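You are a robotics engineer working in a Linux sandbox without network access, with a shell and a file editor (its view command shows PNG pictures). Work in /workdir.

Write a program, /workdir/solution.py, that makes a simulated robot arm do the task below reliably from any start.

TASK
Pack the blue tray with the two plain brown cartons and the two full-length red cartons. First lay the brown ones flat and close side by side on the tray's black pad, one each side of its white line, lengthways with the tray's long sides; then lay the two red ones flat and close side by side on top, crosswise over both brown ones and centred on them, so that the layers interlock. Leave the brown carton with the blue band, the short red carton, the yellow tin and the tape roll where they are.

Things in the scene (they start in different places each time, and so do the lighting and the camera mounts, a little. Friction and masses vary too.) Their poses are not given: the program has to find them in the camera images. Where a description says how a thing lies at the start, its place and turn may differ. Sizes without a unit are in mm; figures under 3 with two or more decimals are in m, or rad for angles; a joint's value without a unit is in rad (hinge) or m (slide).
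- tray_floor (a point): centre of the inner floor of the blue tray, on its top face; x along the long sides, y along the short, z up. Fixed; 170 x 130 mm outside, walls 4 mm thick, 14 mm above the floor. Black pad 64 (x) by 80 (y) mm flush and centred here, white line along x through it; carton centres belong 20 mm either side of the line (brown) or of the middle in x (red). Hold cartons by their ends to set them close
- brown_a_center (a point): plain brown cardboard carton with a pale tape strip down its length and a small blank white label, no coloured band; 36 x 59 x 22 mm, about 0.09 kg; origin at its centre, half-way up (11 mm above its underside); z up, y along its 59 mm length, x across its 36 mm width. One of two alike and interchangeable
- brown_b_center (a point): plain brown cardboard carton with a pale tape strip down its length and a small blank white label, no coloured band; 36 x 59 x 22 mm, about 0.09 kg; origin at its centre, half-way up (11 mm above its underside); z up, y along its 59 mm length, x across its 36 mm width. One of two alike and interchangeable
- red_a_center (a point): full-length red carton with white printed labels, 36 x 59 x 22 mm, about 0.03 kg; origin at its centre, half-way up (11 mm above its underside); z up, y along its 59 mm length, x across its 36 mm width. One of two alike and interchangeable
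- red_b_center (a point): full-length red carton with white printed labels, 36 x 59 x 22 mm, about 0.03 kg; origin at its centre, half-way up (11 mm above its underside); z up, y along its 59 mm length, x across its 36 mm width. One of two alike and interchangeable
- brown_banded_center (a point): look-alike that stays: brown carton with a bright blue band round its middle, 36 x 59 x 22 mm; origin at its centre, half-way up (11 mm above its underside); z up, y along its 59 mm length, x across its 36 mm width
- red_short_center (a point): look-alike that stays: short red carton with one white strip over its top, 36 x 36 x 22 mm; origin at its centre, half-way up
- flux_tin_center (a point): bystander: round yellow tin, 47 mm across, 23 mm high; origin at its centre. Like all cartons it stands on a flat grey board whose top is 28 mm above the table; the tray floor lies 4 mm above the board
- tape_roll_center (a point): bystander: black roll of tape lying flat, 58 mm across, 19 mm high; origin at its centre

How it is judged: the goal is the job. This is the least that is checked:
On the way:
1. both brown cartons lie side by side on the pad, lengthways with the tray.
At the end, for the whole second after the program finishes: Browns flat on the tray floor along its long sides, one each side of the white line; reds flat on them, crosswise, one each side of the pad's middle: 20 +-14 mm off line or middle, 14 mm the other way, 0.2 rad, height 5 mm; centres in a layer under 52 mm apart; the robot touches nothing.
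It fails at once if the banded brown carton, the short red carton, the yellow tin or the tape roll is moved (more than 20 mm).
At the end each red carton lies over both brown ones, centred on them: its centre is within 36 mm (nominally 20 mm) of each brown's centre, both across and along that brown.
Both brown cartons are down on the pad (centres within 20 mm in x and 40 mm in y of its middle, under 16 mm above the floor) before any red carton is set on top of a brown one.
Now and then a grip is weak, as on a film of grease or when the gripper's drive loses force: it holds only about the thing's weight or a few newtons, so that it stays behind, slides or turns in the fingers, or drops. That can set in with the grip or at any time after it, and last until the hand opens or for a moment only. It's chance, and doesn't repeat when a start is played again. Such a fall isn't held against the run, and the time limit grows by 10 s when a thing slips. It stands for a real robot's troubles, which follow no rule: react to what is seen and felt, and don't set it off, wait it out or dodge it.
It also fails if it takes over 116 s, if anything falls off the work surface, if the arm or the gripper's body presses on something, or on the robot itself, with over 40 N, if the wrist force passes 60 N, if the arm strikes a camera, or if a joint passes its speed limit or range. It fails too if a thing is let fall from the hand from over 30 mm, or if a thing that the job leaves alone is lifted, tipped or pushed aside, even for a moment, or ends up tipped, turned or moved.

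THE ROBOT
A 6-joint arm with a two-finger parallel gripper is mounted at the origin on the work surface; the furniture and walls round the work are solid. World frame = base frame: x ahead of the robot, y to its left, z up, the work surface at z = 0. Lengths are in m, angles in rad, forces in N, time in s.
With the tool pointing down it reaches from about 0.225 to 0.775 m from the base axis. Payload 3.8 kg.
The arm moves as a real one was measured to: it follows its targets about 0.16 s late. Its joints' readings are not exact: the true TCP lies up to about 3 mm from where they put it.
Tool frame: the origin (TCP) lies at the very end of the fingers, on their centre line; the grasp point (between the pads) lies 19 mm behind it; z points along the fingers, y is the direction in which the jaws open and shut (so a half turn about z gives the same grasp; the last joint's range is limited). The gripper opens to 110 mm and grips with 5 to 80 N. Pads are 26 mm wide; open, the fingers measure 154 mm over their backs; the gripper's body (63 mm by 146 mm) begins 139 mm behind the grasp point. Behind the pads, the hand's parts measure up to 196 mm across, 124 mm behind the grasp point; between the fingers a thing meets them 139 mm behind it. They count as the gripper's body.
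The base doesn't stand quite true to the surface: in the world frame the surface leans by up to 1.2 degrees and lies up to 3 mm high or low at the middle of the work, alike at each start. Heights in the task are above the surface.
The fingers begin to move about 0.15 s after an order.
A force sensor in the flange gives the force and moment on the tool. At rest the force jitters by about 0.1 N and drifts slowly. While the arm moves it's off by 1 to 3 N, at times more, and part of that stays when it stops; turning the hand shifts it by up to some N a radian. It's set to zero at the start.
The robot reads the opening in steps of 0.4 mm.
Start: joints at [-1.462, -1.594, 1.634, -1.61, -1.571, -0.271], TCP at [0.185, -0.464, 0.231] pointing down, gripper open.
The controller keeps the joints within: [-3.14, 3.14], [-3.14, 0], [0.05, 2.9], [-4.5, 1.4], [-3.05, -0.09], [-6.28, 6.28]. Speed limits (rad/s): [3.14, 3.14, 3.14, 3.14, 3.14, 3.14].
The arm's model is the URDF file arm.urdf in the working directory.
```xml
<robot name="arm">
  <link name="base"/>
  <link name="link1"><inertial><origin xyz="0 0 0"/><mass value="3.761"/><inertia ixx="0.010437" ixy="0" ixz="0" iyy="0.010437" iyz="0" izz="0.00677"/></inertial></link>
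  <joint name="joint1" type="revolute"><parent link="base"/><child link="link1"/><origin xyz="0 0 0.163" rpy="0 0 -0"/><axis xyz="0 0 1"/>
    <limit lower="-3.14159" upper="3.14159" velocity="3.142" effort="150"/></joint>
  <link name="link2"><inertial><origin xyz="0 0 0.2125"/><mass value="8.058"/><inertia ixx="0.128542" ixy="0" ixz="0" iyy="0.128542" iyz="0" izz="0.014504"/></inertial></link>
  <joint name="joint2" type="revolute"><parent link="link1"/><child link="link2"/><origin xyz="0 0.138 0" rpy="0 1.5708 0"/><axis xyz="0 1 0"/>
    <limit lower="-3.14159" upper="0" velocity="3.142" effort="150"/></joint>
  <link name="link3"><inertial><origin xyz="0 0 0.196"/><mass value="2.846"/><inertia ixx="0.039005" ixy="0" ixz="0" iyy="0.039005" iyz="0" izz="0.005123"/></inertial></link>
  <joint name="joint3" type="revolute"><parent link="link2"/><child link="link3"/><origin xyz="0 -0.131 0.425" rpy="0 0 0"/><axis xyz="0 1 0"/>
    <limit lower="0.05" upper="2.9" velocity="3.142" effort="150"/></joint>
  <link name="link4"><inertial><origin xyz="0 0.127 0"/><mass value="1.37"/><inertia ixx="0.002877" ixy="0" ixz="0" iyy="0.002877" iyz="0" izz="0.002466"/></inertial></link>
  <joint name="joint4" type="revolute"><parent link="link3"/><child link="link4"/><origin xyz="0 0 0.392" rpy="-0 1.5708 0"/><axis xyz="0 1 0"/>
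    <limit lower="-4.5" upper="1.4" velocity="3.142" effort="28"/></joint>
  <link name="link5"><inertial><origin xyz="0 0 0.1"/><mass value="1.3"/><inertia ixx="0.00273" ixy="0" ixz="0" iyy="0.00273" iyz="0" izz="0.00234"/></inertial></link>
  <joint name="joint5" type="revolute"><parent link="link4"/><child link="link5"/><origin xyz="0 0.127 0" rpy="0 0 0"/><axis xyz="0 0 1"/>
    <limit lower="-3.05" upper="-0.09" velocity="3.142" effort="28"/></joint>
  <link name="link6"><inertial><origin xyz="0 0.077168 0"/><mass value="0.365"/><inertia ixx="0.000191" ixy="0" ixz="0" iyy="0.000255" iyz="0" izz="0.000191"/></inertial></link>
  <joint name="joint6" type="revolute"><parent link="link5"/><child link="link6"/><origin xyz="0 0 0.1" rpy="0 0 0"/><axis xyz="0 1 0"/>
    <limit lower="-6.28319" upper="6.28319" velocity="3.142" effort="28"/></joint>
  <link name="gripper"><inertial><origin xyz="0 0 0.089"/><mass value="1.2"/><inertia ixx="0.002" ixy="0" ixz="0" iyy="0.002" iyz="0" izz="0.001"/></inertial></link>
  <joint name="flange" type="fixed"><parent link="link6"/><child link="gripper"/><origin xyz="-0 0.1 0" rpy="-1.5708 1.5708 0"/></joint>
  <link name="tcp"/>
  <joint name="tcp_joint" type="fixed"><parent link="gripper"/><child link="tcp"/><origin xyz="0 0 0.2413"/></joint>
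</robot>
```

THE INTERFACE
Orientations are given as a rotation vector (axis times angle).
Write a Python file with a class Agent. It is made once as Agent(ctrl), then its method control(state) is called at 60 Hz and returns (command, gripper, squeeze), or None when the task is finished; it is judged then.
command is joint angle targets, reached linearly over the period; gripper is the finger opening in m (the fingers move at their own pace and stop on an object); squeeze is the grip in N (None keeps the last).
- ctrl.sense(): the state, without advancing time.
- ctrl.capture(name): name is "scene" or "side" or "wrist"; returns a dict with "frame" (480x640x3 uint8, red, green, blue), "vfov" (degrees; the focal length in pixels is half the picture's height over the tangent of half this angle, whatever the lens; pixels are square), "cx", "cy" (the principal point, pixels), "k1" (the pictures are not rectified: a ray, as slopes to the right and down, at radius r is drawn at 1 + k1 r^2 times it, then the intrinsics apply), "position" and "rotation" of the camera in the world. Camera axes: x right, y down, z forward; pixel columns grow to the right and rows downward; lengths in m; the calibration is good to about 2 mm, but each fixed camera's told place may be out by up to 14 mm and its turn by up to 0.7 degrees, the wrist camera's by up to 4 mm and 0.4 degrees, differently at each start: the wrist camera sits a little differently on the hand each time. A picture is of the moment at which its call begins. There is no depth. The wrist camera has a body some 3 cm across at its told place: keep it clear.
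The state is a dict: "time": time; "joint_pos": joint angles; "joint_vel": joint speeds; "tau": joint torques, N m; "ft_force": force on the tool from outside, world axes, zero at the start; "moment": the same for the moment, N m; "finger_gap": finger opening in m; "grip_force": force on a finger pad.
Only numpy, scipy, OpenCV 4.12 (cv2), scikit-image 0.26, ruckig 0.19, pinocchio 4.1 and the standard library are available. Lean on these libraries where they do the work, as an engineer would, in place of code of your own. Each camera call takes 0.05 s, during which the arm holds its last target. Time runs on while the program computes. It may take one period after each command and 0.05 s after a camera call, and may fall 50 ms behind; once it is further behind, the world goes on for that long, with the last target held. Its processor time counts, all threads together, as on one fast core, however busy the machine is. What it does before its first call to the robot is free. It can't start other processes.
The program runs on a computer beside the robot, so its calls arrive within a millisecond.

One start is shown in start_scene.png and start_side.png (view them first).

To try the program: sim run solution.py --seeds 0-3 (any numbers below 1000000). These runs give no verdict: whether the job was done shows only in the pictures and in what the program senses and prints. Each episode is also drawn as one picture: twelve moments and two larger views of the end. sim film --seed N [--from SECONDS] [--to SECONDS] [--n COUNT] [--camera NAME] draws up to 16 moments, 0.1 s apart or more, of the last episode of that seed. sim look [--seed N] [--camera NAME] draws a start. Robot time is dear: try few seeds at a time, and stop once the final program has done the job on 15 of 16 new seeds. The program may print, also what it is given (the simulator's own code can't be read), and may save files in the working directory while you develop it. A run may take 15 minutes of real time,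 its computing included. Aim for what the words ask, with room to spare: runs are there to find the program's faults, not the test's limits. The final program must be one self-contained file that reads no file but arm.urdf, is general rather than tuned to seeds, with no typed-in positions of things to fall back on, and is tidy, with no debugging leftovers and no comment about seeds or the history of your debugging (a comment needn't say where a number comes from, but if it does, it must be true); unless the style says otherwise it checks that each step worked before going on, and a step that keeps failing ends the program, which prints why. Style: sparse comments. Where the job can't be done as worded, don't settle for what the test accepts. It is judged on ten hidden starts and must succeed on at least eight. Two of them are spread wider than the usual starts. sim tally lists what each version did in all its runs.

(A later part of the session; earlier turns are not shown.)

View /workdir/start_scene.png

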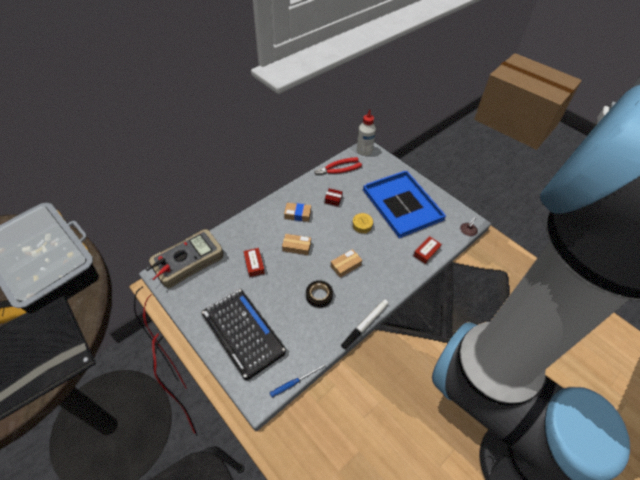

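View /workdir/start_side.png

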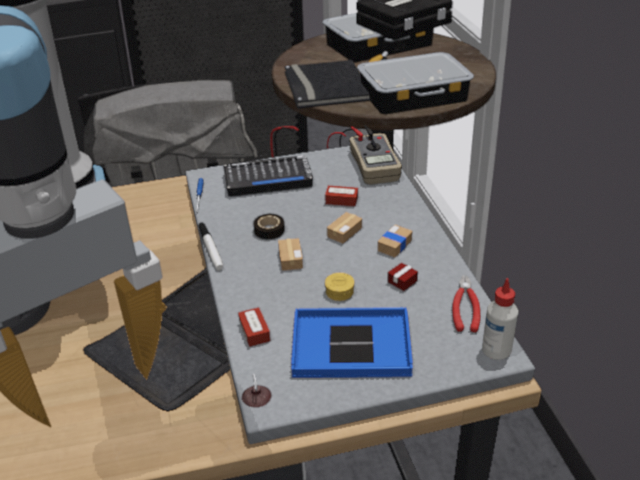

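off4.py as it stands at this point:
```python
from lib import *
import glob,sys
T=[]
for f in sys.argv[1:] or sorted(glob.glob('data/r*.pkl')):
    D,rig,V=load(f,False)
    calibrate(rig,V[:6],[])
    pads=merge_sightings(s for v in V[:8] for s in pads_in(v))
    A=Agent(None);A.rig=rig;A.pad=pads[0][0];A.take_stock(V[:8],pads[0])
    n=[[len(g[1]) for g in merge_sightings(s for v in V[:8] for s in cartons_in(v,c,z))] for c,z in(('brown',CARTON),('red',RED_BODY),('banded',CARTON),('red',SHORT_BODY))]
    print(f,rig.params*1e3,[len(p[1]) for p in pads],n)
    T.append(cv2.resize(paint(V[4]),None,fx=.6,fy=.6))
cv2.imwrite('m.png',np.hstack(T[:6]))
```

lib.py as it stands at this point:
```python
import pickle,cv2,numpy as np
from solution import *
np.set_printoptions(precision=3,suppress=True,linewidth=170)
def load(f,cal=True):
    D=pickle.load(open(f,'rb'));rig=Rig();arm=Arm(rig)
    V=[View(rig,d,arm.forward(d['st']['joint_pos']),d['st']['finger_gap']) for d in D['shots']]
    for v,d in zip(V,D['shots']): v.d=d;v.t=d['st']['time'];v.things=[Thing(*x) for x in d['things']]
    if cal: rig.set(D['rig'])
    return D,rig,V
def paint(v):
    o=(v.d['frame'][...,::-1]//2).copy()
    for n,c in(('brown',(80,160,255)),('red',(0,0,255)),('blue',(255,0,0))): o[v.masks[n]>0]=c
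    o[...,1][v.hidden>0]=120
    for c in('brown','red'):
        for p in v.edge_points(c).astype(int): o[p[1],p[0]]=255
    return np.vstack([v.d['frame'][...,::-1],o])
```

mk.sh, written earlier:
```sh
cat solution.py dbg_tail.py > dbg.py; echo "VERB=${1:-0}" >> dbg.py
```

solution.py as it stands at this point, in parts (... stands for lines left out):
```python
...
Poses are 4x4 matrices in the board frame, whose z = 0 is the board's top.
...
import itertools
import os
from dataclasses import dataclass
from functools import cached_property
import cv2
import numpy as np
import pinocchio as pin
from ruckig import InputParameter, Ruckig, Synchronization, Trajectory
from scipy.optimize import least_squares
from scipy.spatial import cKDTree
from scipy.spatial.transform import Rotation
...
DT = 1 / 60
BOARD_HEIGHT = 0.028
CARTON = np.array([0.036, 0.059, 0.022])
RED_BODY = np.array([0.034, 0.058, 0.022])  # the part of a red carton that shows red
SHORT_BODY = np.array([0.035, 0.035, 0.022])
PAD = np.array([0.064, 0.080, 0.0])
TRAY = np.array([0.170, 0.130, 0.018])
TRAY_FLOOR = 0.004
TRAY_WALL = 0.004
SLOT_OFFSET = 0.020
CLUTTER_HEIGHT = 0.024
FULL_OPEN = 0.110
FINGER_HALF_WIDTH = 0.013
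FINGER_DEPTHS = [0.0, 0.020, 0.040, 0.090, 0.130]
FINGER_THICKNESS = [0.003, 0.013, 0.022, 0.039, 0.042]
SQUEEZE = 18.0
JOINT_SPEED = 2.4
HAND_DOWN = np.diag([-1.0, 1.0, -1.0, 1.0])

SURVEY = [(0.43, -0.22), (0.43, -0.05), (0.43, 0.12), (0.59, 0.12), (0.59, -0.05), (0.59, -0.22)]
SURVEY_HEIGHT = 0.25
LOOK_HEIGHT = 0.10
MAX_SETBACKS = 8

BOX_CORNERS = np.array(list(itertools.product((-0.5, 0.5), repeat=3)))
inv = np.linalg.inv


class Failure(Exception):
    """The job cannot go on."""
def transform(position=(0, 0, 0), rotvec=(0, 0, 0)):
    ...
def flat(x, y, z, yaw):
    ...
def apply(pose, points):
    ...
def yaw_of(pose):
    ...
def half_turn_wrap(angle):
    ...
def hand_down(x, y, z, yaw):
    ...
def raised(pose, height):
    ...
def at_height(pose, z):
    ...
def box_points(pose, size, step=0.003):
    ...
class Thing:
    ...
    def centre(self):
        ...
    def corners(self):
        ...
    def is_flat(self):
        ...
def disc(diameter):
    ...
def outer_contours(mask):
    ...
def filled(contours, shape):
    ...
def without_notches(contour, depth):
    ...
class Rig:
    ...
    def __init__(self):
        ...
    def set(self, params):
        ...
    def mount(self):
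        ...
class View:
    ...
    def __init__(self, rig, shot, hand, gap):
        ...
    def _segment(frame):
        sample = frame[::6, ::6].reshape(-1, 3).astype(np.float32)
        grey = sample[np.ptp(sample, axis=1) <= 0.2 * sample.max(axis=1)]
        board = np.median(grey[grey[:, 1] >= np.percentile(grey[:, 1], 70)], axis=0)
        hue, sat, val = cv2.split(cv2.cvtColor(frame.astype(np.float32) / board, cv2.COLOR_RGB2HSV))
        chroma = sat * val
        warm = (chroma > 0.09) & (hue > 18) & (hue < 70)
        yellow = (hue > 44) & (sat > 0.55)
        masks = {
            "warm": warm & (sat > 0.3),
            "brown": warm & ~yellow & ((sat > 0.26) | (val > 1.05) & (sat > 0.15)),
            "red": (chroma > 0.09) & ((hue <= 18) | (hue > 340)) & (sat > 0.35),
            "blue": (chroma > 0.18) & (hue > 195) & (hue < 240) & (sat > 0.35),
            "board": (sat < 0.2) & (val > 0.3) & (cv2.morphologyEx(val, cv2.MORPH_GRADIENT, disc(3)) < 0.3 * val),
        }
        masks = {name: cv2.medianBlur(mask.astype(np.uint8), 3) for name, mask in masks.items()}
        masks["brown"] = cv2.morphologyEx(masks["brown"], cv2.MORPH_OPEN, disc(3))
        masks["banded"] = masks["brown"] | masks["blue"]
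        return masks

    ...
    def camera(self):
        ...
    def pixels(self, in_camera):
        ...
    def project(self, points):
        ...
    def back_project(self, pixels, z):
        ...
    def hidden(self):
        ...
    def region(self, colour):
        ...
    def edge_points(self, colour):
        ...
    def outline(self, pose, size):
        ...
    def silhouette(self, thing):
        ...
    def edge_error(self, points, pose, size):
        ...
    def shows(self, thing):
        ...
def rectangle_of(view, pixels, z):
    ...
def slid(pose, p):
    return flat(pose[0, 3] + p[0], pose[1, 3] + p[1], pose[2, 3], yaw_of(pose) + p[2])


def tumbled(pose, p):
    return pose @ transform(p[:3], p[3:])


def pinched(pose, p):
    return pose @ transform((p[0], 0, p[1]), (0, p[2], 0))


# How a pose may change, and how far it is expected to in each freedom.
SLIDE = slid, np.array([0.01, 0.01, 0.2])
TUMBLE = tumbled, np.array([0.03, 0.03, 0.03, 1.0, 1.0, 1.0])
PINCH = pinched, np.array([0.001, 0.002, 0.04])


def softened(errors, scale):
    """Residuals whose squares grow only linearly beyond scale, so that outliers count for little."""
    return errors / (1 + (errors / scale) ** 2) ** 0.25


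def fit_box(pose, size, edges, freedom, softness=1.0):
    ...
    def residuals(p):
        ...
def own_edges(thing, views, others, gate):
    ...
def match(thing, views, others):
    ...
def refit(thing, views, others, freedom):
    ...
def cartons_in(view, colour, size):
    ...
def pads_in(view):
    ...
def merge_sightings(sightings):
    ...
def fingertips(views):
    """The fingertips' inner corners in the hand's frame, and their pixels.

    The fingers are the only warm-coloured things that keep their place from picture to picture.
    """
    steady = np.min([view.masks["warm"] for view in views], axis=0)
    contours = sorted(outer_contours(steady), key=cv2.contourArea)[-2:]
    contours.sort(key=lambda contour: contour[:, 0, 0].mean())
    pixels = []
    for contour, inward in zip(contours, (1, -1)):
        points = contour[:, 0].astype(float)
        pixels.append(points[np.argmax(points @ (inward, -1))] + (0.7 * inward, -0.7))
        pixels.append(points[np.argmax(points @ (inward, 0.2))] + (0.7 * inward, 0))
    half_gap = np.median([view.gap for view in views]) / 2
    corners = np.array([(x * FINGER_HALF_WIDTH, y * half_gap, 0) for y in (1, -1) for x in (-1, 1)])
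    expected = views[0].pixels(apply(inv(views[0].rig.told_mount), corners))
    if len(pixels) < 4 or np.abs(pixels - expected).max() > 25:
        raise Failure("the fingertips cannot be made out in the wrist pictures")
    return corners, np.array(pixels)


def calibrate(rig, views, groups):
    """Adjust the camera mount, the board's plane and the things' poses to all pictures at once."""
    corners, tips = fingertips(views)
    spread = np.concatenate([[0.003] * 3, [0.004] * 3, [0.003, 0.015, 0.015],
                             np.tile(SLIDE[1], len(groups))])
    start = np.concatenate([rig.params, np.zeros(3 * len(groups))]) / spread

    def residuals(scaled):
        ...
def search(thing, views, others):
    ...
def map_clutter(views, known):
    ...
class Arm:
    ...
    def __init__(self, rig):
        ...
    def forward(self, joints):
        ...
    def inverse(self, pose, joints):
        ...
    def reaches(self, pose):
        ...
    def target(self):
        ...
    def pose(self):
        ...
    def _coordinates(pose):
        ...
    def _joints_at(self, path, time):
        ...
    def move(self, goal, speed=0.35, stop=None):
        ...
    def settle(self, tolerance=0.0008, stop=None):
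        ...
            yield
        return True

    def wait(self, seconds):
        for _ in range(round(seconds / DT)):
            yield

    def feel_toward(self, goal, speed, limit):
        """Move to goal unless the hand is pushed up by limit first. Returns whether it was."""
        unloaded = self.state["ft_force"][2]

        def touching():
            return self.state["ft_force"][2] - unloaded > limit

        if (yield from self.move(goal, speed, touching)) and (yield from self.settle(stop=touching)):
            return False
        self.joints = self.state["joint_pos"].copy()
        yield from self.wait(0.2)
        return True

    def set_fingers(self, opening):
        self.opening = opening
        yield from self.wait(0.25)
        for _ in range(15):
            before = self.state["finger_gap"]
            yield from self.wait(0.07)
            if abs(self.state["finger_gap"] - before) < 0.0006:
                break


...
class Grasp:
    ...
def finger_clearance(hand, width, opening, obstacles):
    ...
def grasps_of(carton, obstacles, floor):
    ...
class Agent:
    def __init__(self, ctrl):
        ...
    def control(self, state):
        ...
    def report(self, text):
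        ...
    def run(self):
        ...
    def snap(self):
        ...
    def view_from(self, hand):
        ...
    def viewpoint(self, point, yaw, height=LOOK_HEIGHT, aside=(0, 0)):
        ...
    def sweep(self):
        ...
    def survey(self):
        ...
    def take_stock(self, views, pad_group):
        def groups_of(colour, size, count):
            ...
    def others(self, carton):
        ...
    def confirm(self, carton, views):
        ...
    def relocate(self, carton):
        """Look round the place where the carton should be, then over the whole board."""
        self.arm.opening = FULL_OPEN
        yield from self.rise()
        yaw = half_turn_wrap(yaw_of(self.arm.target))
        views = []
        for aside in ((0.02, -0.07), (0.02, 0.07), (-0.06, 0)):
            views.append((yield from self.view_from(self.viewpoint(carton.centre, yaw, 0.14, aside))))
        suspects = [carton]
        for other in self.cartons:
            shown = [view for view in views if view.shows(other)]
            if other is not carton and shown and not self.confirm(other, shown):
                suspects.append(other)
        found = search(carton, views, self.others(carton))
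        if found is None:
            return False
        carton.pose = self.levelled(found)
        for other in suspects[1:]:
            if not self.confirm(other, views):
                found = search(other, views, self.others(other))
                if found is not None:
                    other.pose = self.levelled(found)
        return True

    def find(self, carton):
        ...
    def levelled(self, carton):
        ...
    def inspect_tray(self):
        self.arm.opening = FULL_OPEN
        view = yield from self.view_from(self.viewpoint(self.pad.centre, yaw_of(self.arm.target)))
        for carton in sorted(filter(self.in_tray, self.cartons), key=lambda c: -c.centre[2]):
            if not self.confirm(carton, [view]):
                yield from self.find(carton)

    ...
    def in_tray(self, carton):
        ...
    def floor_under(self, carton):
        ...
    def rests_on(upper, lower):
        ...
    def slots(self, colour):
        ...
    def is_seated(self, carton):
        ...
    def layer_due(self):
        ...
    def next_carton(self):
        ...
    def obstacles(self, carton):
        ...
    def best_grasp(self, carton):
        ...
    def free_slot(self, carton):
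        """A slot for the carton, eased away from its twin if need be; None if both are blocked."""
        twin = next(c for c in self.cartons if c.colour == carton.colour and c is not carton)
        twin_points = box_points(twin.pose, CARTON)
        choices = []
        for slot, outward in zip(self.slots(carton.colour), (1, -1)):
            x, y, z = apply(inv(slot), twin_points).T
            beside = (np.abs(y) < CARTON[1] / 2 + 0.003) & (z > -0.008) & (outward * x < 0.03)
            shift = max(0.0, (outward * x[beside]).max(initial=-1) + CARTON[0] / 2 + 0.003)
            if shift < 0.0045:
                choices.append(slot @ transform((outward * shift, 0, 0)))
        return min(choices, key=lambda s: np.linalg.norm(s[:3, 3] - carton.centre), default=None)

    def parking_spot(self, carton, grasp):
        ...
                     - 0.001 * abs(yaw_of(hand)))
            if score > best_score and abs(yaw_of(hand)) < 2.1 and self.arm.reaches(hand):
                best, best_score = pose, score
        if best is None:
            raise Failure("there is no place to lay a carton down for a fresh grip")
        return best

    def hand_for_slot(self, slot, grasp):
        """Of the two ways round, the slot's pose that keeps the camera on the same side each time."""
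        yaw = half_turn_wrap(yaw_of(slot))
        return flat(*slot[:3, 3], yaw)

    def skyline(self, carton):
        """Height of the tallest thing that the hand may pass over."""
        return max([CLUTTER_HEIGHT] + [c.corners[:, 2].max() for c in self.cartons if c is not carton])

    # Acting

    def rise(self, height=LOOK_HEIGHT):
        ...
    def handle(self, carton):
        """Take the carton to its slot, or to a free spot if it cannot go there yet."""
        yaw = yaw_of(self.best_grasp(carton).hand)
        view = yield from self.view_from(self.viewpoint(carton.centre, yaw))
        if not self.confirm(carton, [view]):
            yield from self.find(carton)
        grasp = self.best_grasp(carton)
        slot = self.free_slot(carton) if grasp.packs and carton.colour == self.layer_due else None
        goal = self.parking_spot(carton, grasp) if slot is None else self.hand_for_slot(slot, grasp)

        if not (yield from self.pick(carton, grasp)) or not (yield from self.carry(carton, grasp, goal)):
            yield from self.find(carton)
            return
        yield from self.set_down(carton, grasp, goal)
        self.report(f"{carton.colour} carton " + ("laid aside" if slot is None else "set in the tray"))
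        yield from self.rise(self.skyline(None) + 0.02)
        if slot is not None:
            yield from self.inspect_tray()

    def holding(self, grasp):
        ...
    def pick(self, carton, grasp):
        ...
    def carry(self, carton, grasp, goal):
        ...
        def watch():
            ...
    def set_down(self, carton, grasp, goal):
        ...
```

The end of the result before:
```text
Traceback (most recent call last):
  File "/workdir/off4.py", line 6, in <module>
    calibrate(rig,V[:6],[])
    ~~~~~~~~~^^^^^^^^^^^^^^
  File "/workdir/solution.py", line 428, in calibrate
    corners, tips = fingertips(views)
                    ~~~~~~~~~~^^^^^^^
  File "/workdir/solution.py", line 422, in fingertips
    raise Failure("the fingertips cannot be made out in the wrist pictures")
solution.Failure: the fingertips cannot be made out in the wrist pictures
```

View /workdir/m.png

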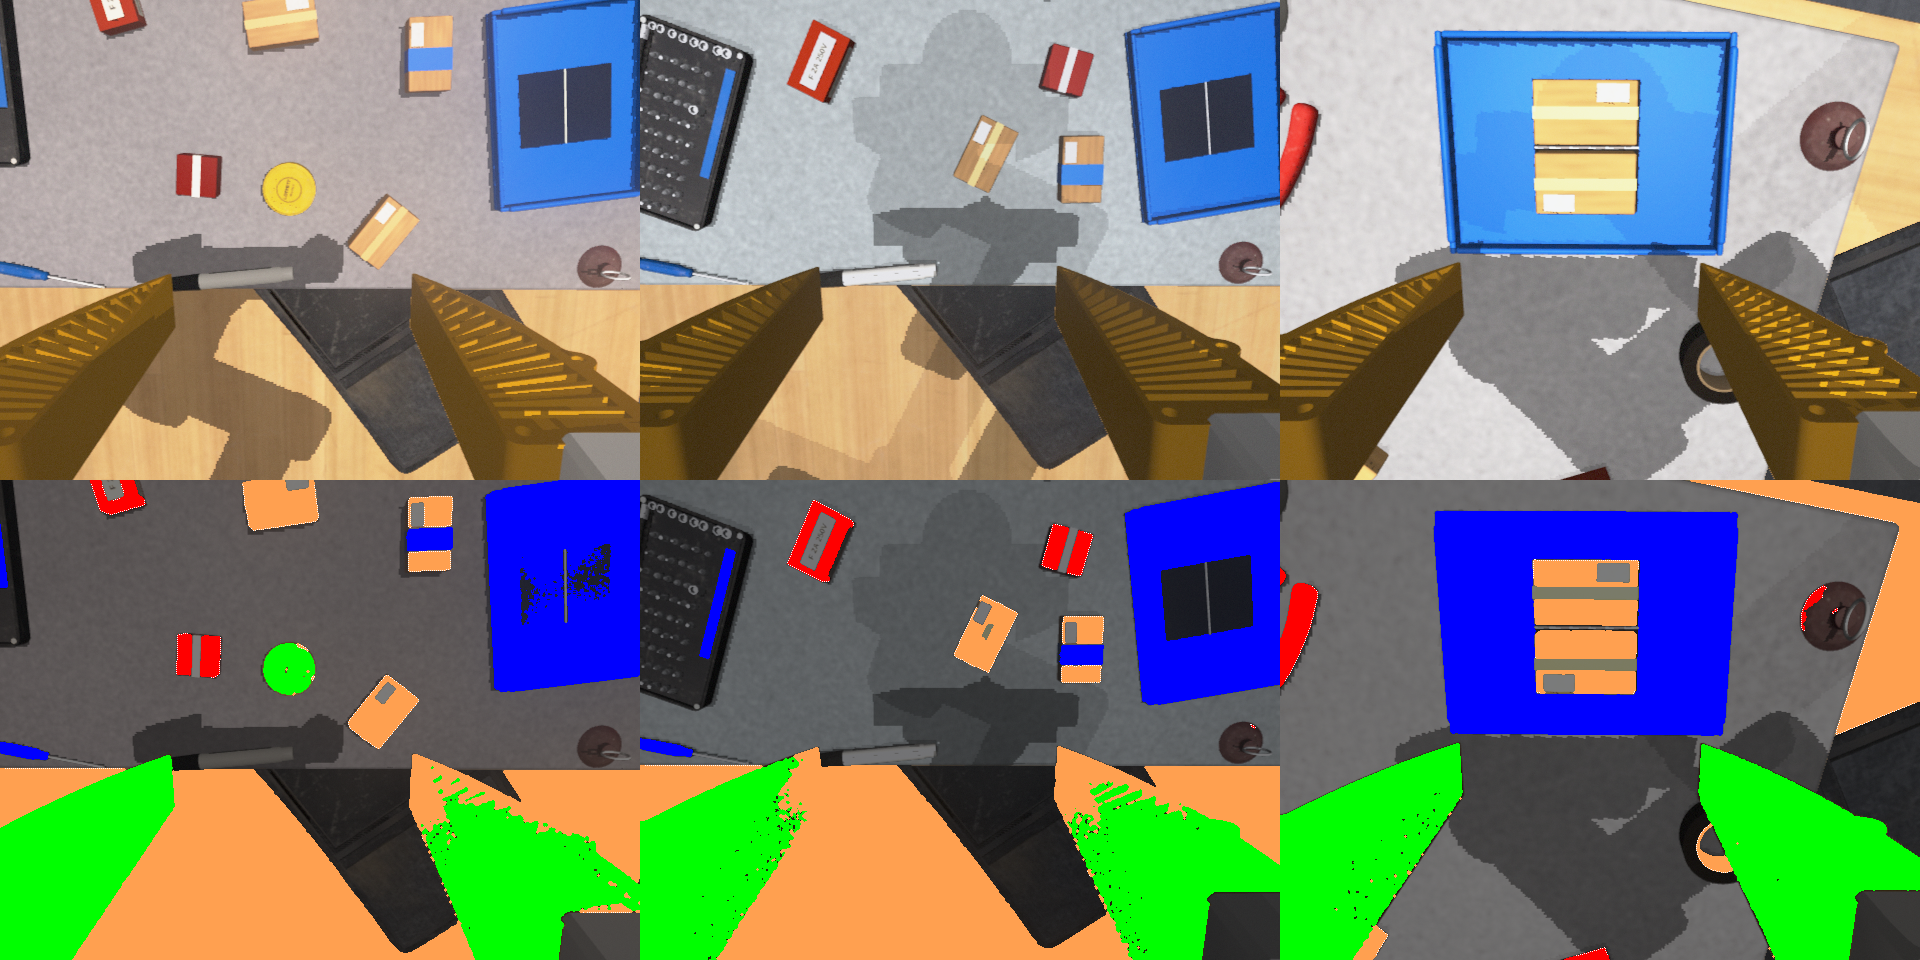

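```bash
cd /workdir; cat > ed.py <<'E'
class Ed:
    def __enter__(s): s.t=open('solution.py').read(); return s
    def __exit__(s,e,*a):
        if e is None: open('solution.py','w').write(s.t)
    def rep(s,a,b):
        assert a in s.t,a
        s.t=s.t.replace(a,b)
    def between(s,a,b,new):
        i=s.t.index(a);j=s.t.index(b,i) if b else len(s.t);s.t=s.t[:i]+new+s.t[j:]
E
python3 - <<'E'
from ed import Ed
with Ed() as e:
    e.between('    steady = np.min','    return corners, np.array(pixels)','''    half_gap = np.median([view.gap for view in views]) / 2
    corners = np.array([(x * FINGER_HALF_WIDTH, y * half_gap, 0) for y in (1, -1) for x in (-1, 1)])
    expected = views[0].pixels(apply(inv(views[0].rig.told_mount), corners))
    reach = 25
    steady = np.min([view.masks["warm"] for view in views], axis=0)
    steady[int(expected[:, 1].max()) + reach:] = 0
    contours = sorted(outer_contours(steady), key=cv2.contourArea)[-2:]
    contours.sort(key=lambda contour: contour[:, 0, 0].mean())
    pixels = []
    for contour, inward in zip(contours, (1, -1)):
        points = contour[:, 0].astype(float)
        pixels.append(points[np.argmax(points @ (inward, -1))] + (0.7 * inward, -0.7))
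        pixels.append(points[np.argmax(points @ (inward, 0.2))] + (0.7 * inward, 0))
    if len(pixels) < 4 or np.abs(pixels - expected).max() > reach:
        raise Failure("the fingertips cannot be made out in the wrist pictures")
''')
E
python3 off4.py
```

View /workdir/m.png

```text
data/r1366042675.pkl [-0.912 -2.509  2.541  1.075  3.42   1.035 -0.457 -7.05  15.733] [3] [[4, 3], [5, 2], [3], [6]]
data/r1412149423.pkl [ 2.048 -2.172  2.362 -0.27   3.675  0.161 -0.543 -8.234 16.629] [2] [[5, 3], [2, 2], [3], [4]]
data/r1430102061.pkl [ 0.974  1.435 -0.353  2.526 -2.27   1.904 -0.951 -5.714 15.102] [4] [[4, 2], [3, 3], [5], [4]]
data/r1433541500.pkl [-0.091 -0.81   3.091 -0.355  2.19  -0.943  0.029 -6.278 14.683] [5] [[7, 3], [6, 3], [3], [3]]
data/r1435965190.pkl [ 0.864 -2.764  0.579 -0.155 -5.675 -5.416  0.062 -3.783 14.959] [6] [[4, 4], [5, 3], [5], [4]]
data/r1463137734.pkl [-0.208  3.458  0.968  1.56  -2.161 -4.829 -0.183 -5.945 10.648] [4] [[4, 3], [4, 2], [3], [3]]
```

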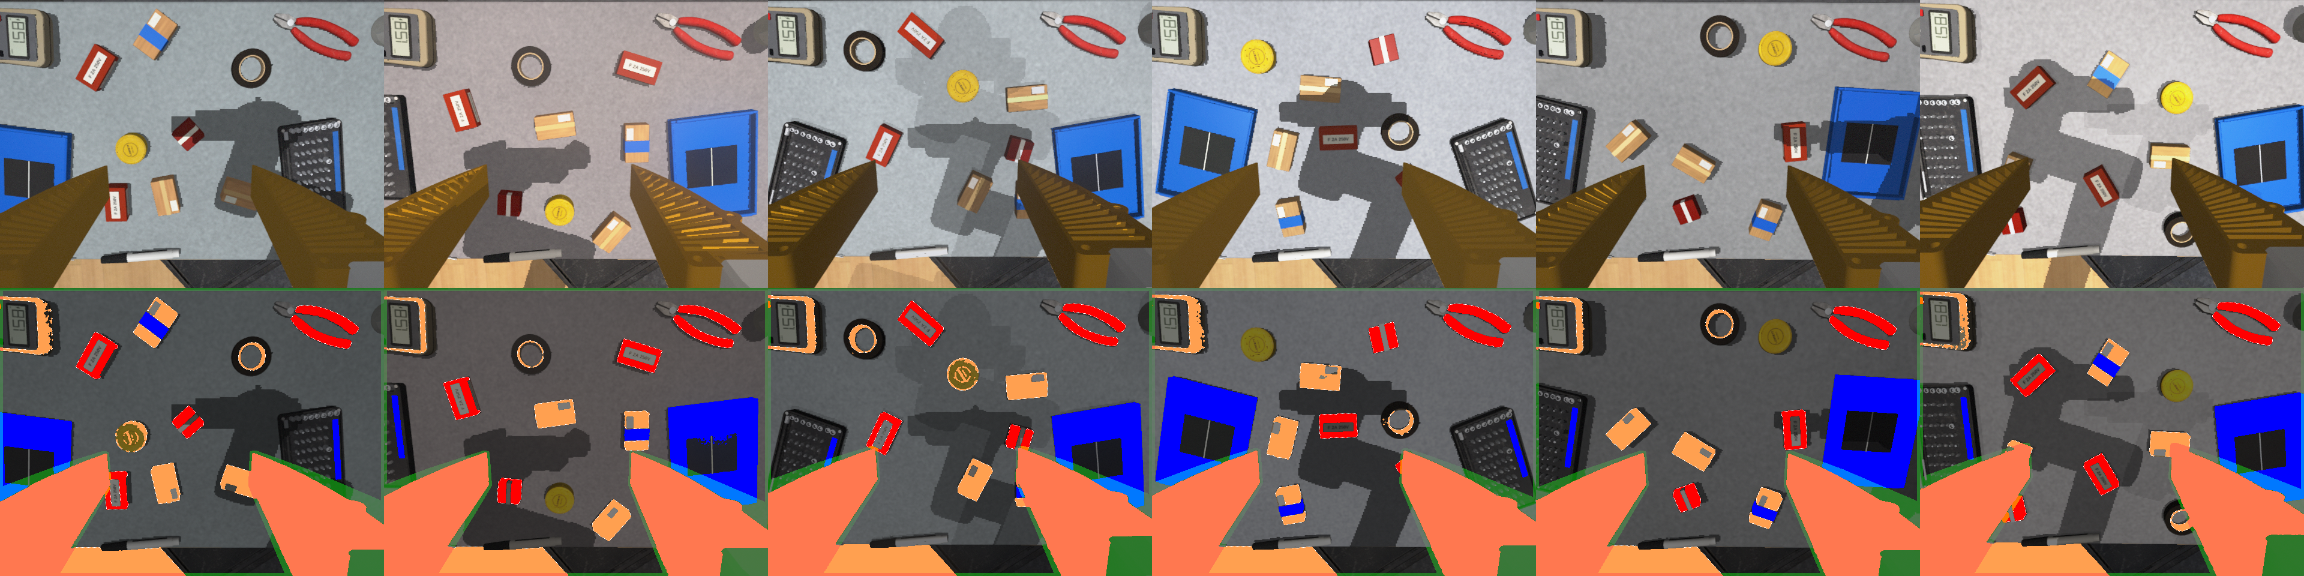

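```bash
cd /workdir; cat > off5.py <<'E'
from lib import *
import glob,sys
def hsv(frame):
    sample = frame[::6, ::6].reshape(-1, 3).astype(np.float32)
    grey = sample[np.ptp(sample, axis=1) <= 0.2 * sample.max(axis=1)]
    board = np.median(grey[grey[:, 1] >= np.percentile(grey[:, 1], 70)], axis=0)
    h=cv2.cvtColor(cv2.medianBlur(frame,3).astype(np.float32) / board, cv2.COLOR_RGB2HSV); return np.dstack([h,h[...,1]*h[...,2]]),board
for f in sys.argv[1:] or sorted(glob.glob('data/r*.pkl')):
    D,rig,V=load(f,False)
    calibrate(rig,V[:6],[])
    pads=merge_sightings(s for v in V[:8] for s in pads_in(v))
    A=Agent(None);A.rig=rig;A.pad=pads[0][0];A.take_stock(V[:8],pads[0])
    S=dict(pad=[],tray=[],brown=[],red=[],tin=[])
    for v in V[:8]:
        H,b=hsv(v.d['frame']);ok=v.hidden==0
        sil=lambda t,k:cv2.erode(v.silhouette(t),disc(k))>0
        S['pad'].append(H[sil(A.pad,5)&ok&(H[...,2]<.5)]);S['tray'].append(H[sil(Thing('',TRAY*[1,1,0],A.pad.pose),15)&ok&(cv2.dilate(v.silhouette(A.pad),disc(5))==0)])
        for c in A.cartons: S[c.colour].append(H[sil(c,5)&ok&(H[...,1]>.3)])
        m=(cv2.erode(((H[...,0]>40)&(H[...,0]<70)&(H[...,1]>.45)).astype(np.uint8),disc(25)))>0
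        for c in A.cartons+A.lookalikes: m&=~sil(c,1)
        m[270:]=0
        S['tin'].append(H[m&ok])
    print(f,b)
    for k,x in S.items():
        x=np.vstack(x); x[:,0]=np.where(x[:,0]>320,x[:,0]-360,x[:,0])
        if len(x): print('  ',k,*[n+str(np.percentile(x[:,i],[1,50,99]).round(2)) for i,n in enumerate('hsvc')])
E
python3 off5.py
```

```text
data/r1366042675.pkl [190. 200. 204.]
   pad h[-33.06   4.54  60.41] s[0.02 0.06 0.1 ] v[0.29 0.32 0.33] c[0.01 0.02 0.03]
   tray h[211.85 214.69 218.56] s[0.69 0.75 0.82] v[0.62 1.18 1.3 ] c[0.46 0.9  1.01]
   brown h[25.09 28.01 43.14] s[0.33 0.5  0.54] v[0.57 1.25 1.45] c[0.27 0.61 0.72]
   red h[ 5.67  8.9  12.76] s[0.36 0.8  0.83] v[0.45 1.01 1.17] c[0.26 0.81 0.87]
   tin h[42.07 45.94 49.21] s[0.69 0.79 0.83] v[0.61 1.22 1.4 ] c[0.44 0.97 1.15]
data/r1412149423.pkl [208. 197. 197.]
   pad h[220.26 226.65 232.74] s[0.19 0.3  0.39] v[0.38 0.48 0.5 ] c[0.08 0.15 0.18]
   tray h[205.65 209.98 221.86] s[0.6  0.73 0.81] v[0.77 1.25 1.37] c[0.48 0.91 1.08]
   brown h[28.44 38.66 63.13] s[0.31 0.43 0.49] v[0.56 1.2  1.35] c[0.21 0.49 0.61]
   red h[ 6.27  8.28 15.82] s[0.31 0.65 0.84] v[0.46 1.07 1.19] c[0.17 0.69 0.89]
   tin h[45.84 53.32 59.03] s[0.63 0.71 0.82] v[1.05 1.22 1.32] c[0.68 0.91 0.98]
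data/r1430102061.pkl [223. 228. 231.]
   pad h[222.73 234.19 255.16] s[0.11 0.22 0.36] v[0.21 0.32 0.41] c[0.03 0.07 0.14]
   tray h[203.48 211.74 219.1 ] s[0.63 0.72 0.83] v[0.64 1.06 1.19] c[0.43 0.73 0.96]
   brown h[24.99 29.47 52.87] s[0.3  0.46 0.51] v[0.32 1.05 1.23] c[0.13 0.47 0.56]
   red h[ 2.53  7.73 12.82] s[0.33 0.75 0.87] v[0.3  0.99 1.06] c[0.14 0.74 0.88]
   tin h[41.86 45.78 52.5 ] s[0.68 0.77 0.84] v[0.95 1.18 1.24] c[0.65 0.91 0.99]
data/r1433541500.pkl [226. 228. 232.]
   pad h[-13.05  77.97 305.3 ] s[0.01 0.04 0.09] v[0.17 0.3  0.32] c[0.   0.01 0.02]
   tray h[197.   211.96 217.9 ] s[0.46 0.64 0.8 ] v[0.5  1.06 1.17] c[0.35 0.59 0.84]
   brown h[29.5  34.89 50.72] s[0.32 0.44 0.5 ] v[0.44 1.06 1.19] c[0.19 0.46 0.54]
   red h[ 6.71  9.97 16.97] s[0.37 0.81 0.84] v[0.38 0.97 1.07] c[0.26 0.79 0.84]
   tin h[45.33 54.38 56.47] s[0.7  0.78 0.82] v[0.95 1.09 1.21] c[0.7  0.86 0.99]
data/r1435965190.pkl [198. 198. 199.]
   pad h[-37.8  268.   318.09] s[0.01 0.04 0.11] v[0.17 0.29 0.31] c[0.   0.01 0.02]
   tray h[207.14 214.71 219.75] s[0.57 0.75 0.84] v[0.67 1.22 1.31] c[0.51 0.89 1.08]
   brown h[29.36 32.36 48.38] s[0.31 0.51 0.52] v[0.39 1.22 1.48] c[0.17 0.61 0.66]
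   red h[ 5.7   9.54 13.84] s[0.36 0.82 0.85] v[0.36 1.07 1.24] c[0.23 0.87 0.94]
   tin h[44.51 48.06 53.47] s[0.73 0.81 0.84] v[1.05 1.31 1.38] c[0.78 1.07 1.17]
data/r1463137734.pkl [229. 227. 227.]
   pad h[-34.78  18.87 314.36] s[0.01 0.05 0.09] v[0.17 0.26 0.29] c[0.   0.01 0.02]
   tray h[201.36 208.33 217.99] s[0.61 0.69 0.8 ] v[0.72 1.11 1.18] c[0.54 0.75 0.94]
   brown h[31.91 45.38 55.23] s[0.32 0.45 0.52] v[0.34 1.1  1.14] c[0.15 0.44 0.55]
   red h[ 4.37 10.48 15.02] s[0.37 0.82 0.87] v[0.28 0.7  1.04] c[0.18 0.52 0.9 ]
   tin h[44.93 55.51 60.49] s[0.73 0.8  0.84] v[0.69 1.1  1.15] c[0.5  0.88 0.96]
```

```bash
cd /workdir; python3 - <<'E'
from ed import Ed
with Ed() as e:
    e.rep('(hue > 18) & (hue < 70)','(hue > 20) & (hue < 75)')
    e.rep('(hue > 44) & (sat > 0.55)','(hue > 38) & (sat > 0.6)')
    e.rep('(hue <= 18)','(hue <= 20)')
    e.rep('(chroma > 0.18) & (hue > 195) & (hue < 240) & (sat > 0.35)','(chroma > 0.25) & (hue > 185) & (hue < 245) & (sat > 0.38)')
    e.between('    def feel_toward','    def set_fingers','''    @property
    def closed_on_nothing(self):
        return self.state["finger_gap"] < 0.012

    def feel_toward(self, goal, speed, limit):
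        """Move to goal; halt and return True if pushed up by limit or if the fingers run empty."""
        unloaded = self.state["ft_force"][2]

        def stop():
            return self.state["ft_force"][2] - unloaded > limit or self.closed_on_nothing

        if (yield from self.move(goal, speed, stop)) and (yield from self.settle(stop=stop)):
            return False
        self.joints = self.state["joint_pos"].copy()
        yield from self.wait(0.2)
        return True

''')
    e.between('''    def hand_for_slot''','    def skyline','')
    e.rep('''                choices.append(slot @ transform((outward * shift, 0, 0)))
''','''                centre = apply(slot, (outward * shift, 0, 0))
                choices.append(flat(*centre, half_turn_wrap(yaw_of(slot))))
''')
    e.between('''        goal = self.parking_spot''',None,'''        goal = self.parking_spot(carton, grasp) if slot is None else slot

        if not ((yield from self.pick(carton, grasp))
                and (yield from self.carry(carton, grasp, goal))
                and (yield from self.set_down(carton, grasp, goal))):
            yield from self.find(carton)
            return
        self.report(f"{carton.colour} carton " + ("laid aside" if slot is None else "set in the tray"))
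        yield from self.rise(self.skyline(None) + 0.015)
        if slot is not None:
            yield from self.inspect_tray()

    def pick(self, carton, grasp):
        arm = self.arm
        arm.opening = grasp.opening
        start = grasp.hand @ transform((0, 0, -0.028))
        if grasp.hand[2, 2] > -0.98 or start[2, 3] < self.skyline(carton) + 0.005:
            yield from arm.move(at_height(start, LOOK_HEIGHT))
        yield from arm.move(start)
        yield from arm.settle(0.003)
        if (yield from arm.feel_toward(grasp.hand, 0.03, 4.0)):
            self.report("the fingers met something on the way down")
        else:
            yield from arm.set_fingers(0.0)
            if abs(arm.state["finger_gap"] - grasp.width) < 0.005:
                return True
            self.report("the fingers did not close on the carton")
            yield from arm.set_fingers(grasp.opening)
        yield from arm.move(start)
        return False

    def note_slip(self, carton, hand):
        self.report(f"the {carton.colour} carton slipped out of the hand")
        carton.pose = flat(*hand[:2, 3], CARTON[2] / 2, yaw_of(hand))

    def carry(self, carton, grasp, goal):
        """Bring the held carton over goal. Returns whether it is still held."""
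        arm = self.arm
        hang = carton.centre[2] - carton.corners[:, 2].min()
        height = max(self.skyline(carton) + hang, carton.centre[2]) + CARRY_CLEARANCE
        legs = [(raised(grasp.hand, height - carton.centre[2]), 0.15),
                (at_height(goal, height) @ inv(grasp.grip), 0.3)]
        for hand, speed in legs:
            last_held = None
            for _ in itertools.chain(arm.move(hand, speed), arm.settle(0.003)):
                if last_held is None or arm.state["finger_gap"] > grasp.width - 0.008:
                    last_held = arm.pose
                yield
            if arm.state["finger_gap"] < grasp.width - 0.008:
                yield from arm.wait(0.25)
            if arm.closed_on_nothing:
                self.note_slip(carton, last_held)
                return False
        return True

    def set_down(self, carton, grasp, goal):
        """Lower the carton until it is felt to land, early if it has slid, and let go."""
        arm = self.arm
        hand = goal @ inv(grasp.grip)
        for height, speed, limit in ((0.024, 0.08, 6.0), (0.004, 0.03, 4.0), (-0.003, 0.012, 2.5)):
            if (yield from arm.feel_toward(raised(hand, height), speed, limit)):
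                break
        if arm.closed_on_nothing:
            self.note_slip(carton, hand)
            return False
        carton.pose = goal
        yield from arm.set_fingers(grasp.opening)
        yield from arm.move(arm.target @ transform((0, 0, -0.028)), 0.12)
        return True
''')
    e.rep('LOOK_HEIGHT = 0.10\n','LOOK_HEIGHT = 0.10\nCARRY_CLEARANCE = 0.022\n')
    e.rep('''        self.arm.opening = FULL_OPEN
        yield from self.rise()
''','''        yield from self.rise()
        self.arm.opening = FULL_OPEN
''')
    e.between('def pinched','# How a pose','')
    e.rep('PINCH = pinched, np.array([0.001, 0.002, 0.04])\n','')
E
cat > inj_tail.py <<'E'

_A2=Agent
class Agent(_A2):
    n=-1; drop=None; act=None
    def carry(s,c,g,goal):
        s.n+=1; s.act=(c.centre.copy(),goal[:3,3].copy(),PLAN.get(s.n))
        r=yield from super().carry(c,g,goal); s.act=None; return r
    def control(s,st):
        r=super().control(st)
        if r is None: return r
        if s.act and s.act[2] is not None:
            a,b,d=s.act
            if np.linalg.norm(s.arm.pose[:2,3]-b[:2])<d and s.arm.pose[2,3]>.04: s.drop=st['time']; s.act=None; print('   INJECT',round(st['time'],1))
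        if s.drop and st['time']<s.drop+.15: return r[0],.066,r[2]
        return r
E
sh mk.sh; cat dbg.py inj_tail.py > inj.py; echo "PLAN={0:.12,2:.06,4:.04}" >> inj.py; sim run inj.py --seeds 1,4
```

```text
seed 1: ran (48.33 s, 1.34 s of it while the program computed)
  peaks (forces smoothed over 0.04 s; joint_speed as a share of its limit): {'wrist_N': 9.89, 'joint_speed': 0.58}
  printed:
    rig [ 3.3279 -1.6544  2.1323  2.2995 -1.3869 -0.1034 -0.4874 -4.9115 14.1429] pad [ 0.5198 -0.2794  0.004 ] 0.12 lookalikes 2
       INJECT 16.4
     17.4 s  the brown carton slipped out of the hand
     17.4 s  looking for a brown carton
       found [ 0.5373 -0.2029  0.0252] up [-0.53  0.18  0.83]
     33.1 s  brown carton set in the tray
       pick [ 0.537  -0.2027  0.0195] open 0.048 tipz 0.019 clear 0.0036 packs False gap 0.03465
       INJECT 40.5
     41.4 s  the brown carton slipped out of the hand
     41.4 s  looking for a brown carton
       confirm brown False [0.68 0.87] moved [-0.3 -2.1  0. ] in pad [ -0.2 -22.7  11. ] -1.554
       confirm brown False [0.68 0.78] moved [-0.  -2.2  0. ] in pad [  0.  -22.8  11. ] -1.57
       found [ 0.4818 -0.1743  0.011 ] up [0. 0. 1.]
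    Stopped: a brown carton lies where the hand cannot take it.
       end brown [  1.2 -19.7   6. ] 1.565;   end brown [-24.8 108.9   7. ] -1.281;   end red [138.8 376.7   7. ] -1.446;   end red [168.8 106.6   7. ] -0.408;
     data/r1659055722.pkl
seed 4: stopped at 116.01 s: out of time (116.01 s, 5.61 s of it while the program computed)
  peaks (forces smoothed over 0.04 s; joint_speed as a share of its limit): {'wrist_N': 19.5, 'joint_speed': 0.56}
  printed:
    rig [ 0.9977  1.7467 -0.9621  2.9336 -2.1921  2.5431 -0.3847 -7.594  13.8815] pad [ 0.5064 -0.2819  0.004 ] 0.17 lookalikes 2
       INJECT 16.1
     17.3 s  the brown carton slipped out of the hand
     17.3 s  looking for a brown carton
       confirm red False [0.88 0.77] moved [-0.4 -0.4  0. ] in pad [104.8 328.5   7. ] 0.936
       confirm red False [0.88 0.77] moved [-0.4 -0.4  0. ] in pad [104.8 328.5   7. ] 0.936
       found [ 0.5442 -0.2531  0.015 ] up [0. 0. 1.]
       pick [ 0.5437 -0.253   0.015 ] open 0.064 tipz 0.017 clear 0.0026 packs True gap 0.056979999999999996
     30.3 s  brown carton set in the tray
       confirm brown False [0.78 0.92] moved [-0.   0.2  0. ] in pad [ 0.  20.2 11. ] -1.564
     31.0 s  looking for a brown carton
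       found [ 0.5036 -0.2623  0.015 ] up [0. 0. 1.]
       INJECT 41.5
     42.5 s  the brown carton slipped out of the hand
     42.5 s  looking for a brown carton
       found [ 0.5281 -0.3207  0.0201] up [-0.67 -0.03 -0.74]
       pick [ 0.5284 -0.3197  0.0155] open 0.071 tipz 0.0182 clear -0.0004 packs True gap 0.057365
     56.6 s  brown carton set in the tray
       confirm brown False [0.41 0.59] moved [-0.1  3.3  0. ] in pad [  0.5 -16.7  11. ] -1.522
     57.4 s  looking for a brown carton
       found [ 0.5069 -0.2846  0.0261] up [0. 0. 1.]
       pick [ 0.5067 -0.2841  0.0261] open 0.071 tipz 0.0281 clear 0.0021 packs True gap 0.056979999999999996
       INJECT 64.5
     65.5 s  the brown carton slipped out of the hand
     65.5 s  looking for a brown carton
       found [ 0.5095 -0.2849  0.0275] up [0. 0. 1.]
       pick [ 0.5094 -0.2845  0.0275] open 0.071 tipz 0.0295 clear 0.0035 packs True gap 0.056595
     76.2 s  brown carton set in the tray
       confirm brown False [0.71 0.63] moved [ 0.1 -0.2  0. ] in pad [  0.1 -20.2  11. ] -1.569
     77.0 s  looking for a brown carton
       found [ 0.5102 -0.3081  0.0202] up [ 1.    0.07 -0.02]
       confirm brown False [0.76 0.92] moved [-0.3  0.5  0. ] in pad [ 0.7 22.7 11. ] -1.521
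     79.9 s  looking for a brown carton
       found [ 0.5043 -0.2597  0.0141] up [ 0.02  0.13 -0.99]
       pick [ 0.5097 -0.3068  0.0212] open 0.071 tipz 0.0225 clear 0.0097 packs False gap 0.057365
     96.0 s  brown carton laid aside
    105.1 s  brown carton set in the tray
       confirm brown False [0.77 0.92] moved [-0.5  0.1  0. ] in pad [-0.5 20.2 11. ] -1.559
    105.9 s  looking for a brown carton
       found [ 0.5027 -0.2625  0.015 ] up [0. 0. 1.]
seed 1 drawn, picture: /workdir/pics/film_12_1.png
seed 4 drawn, picture: /workdir/pics/film_12_4.png
2 run
```

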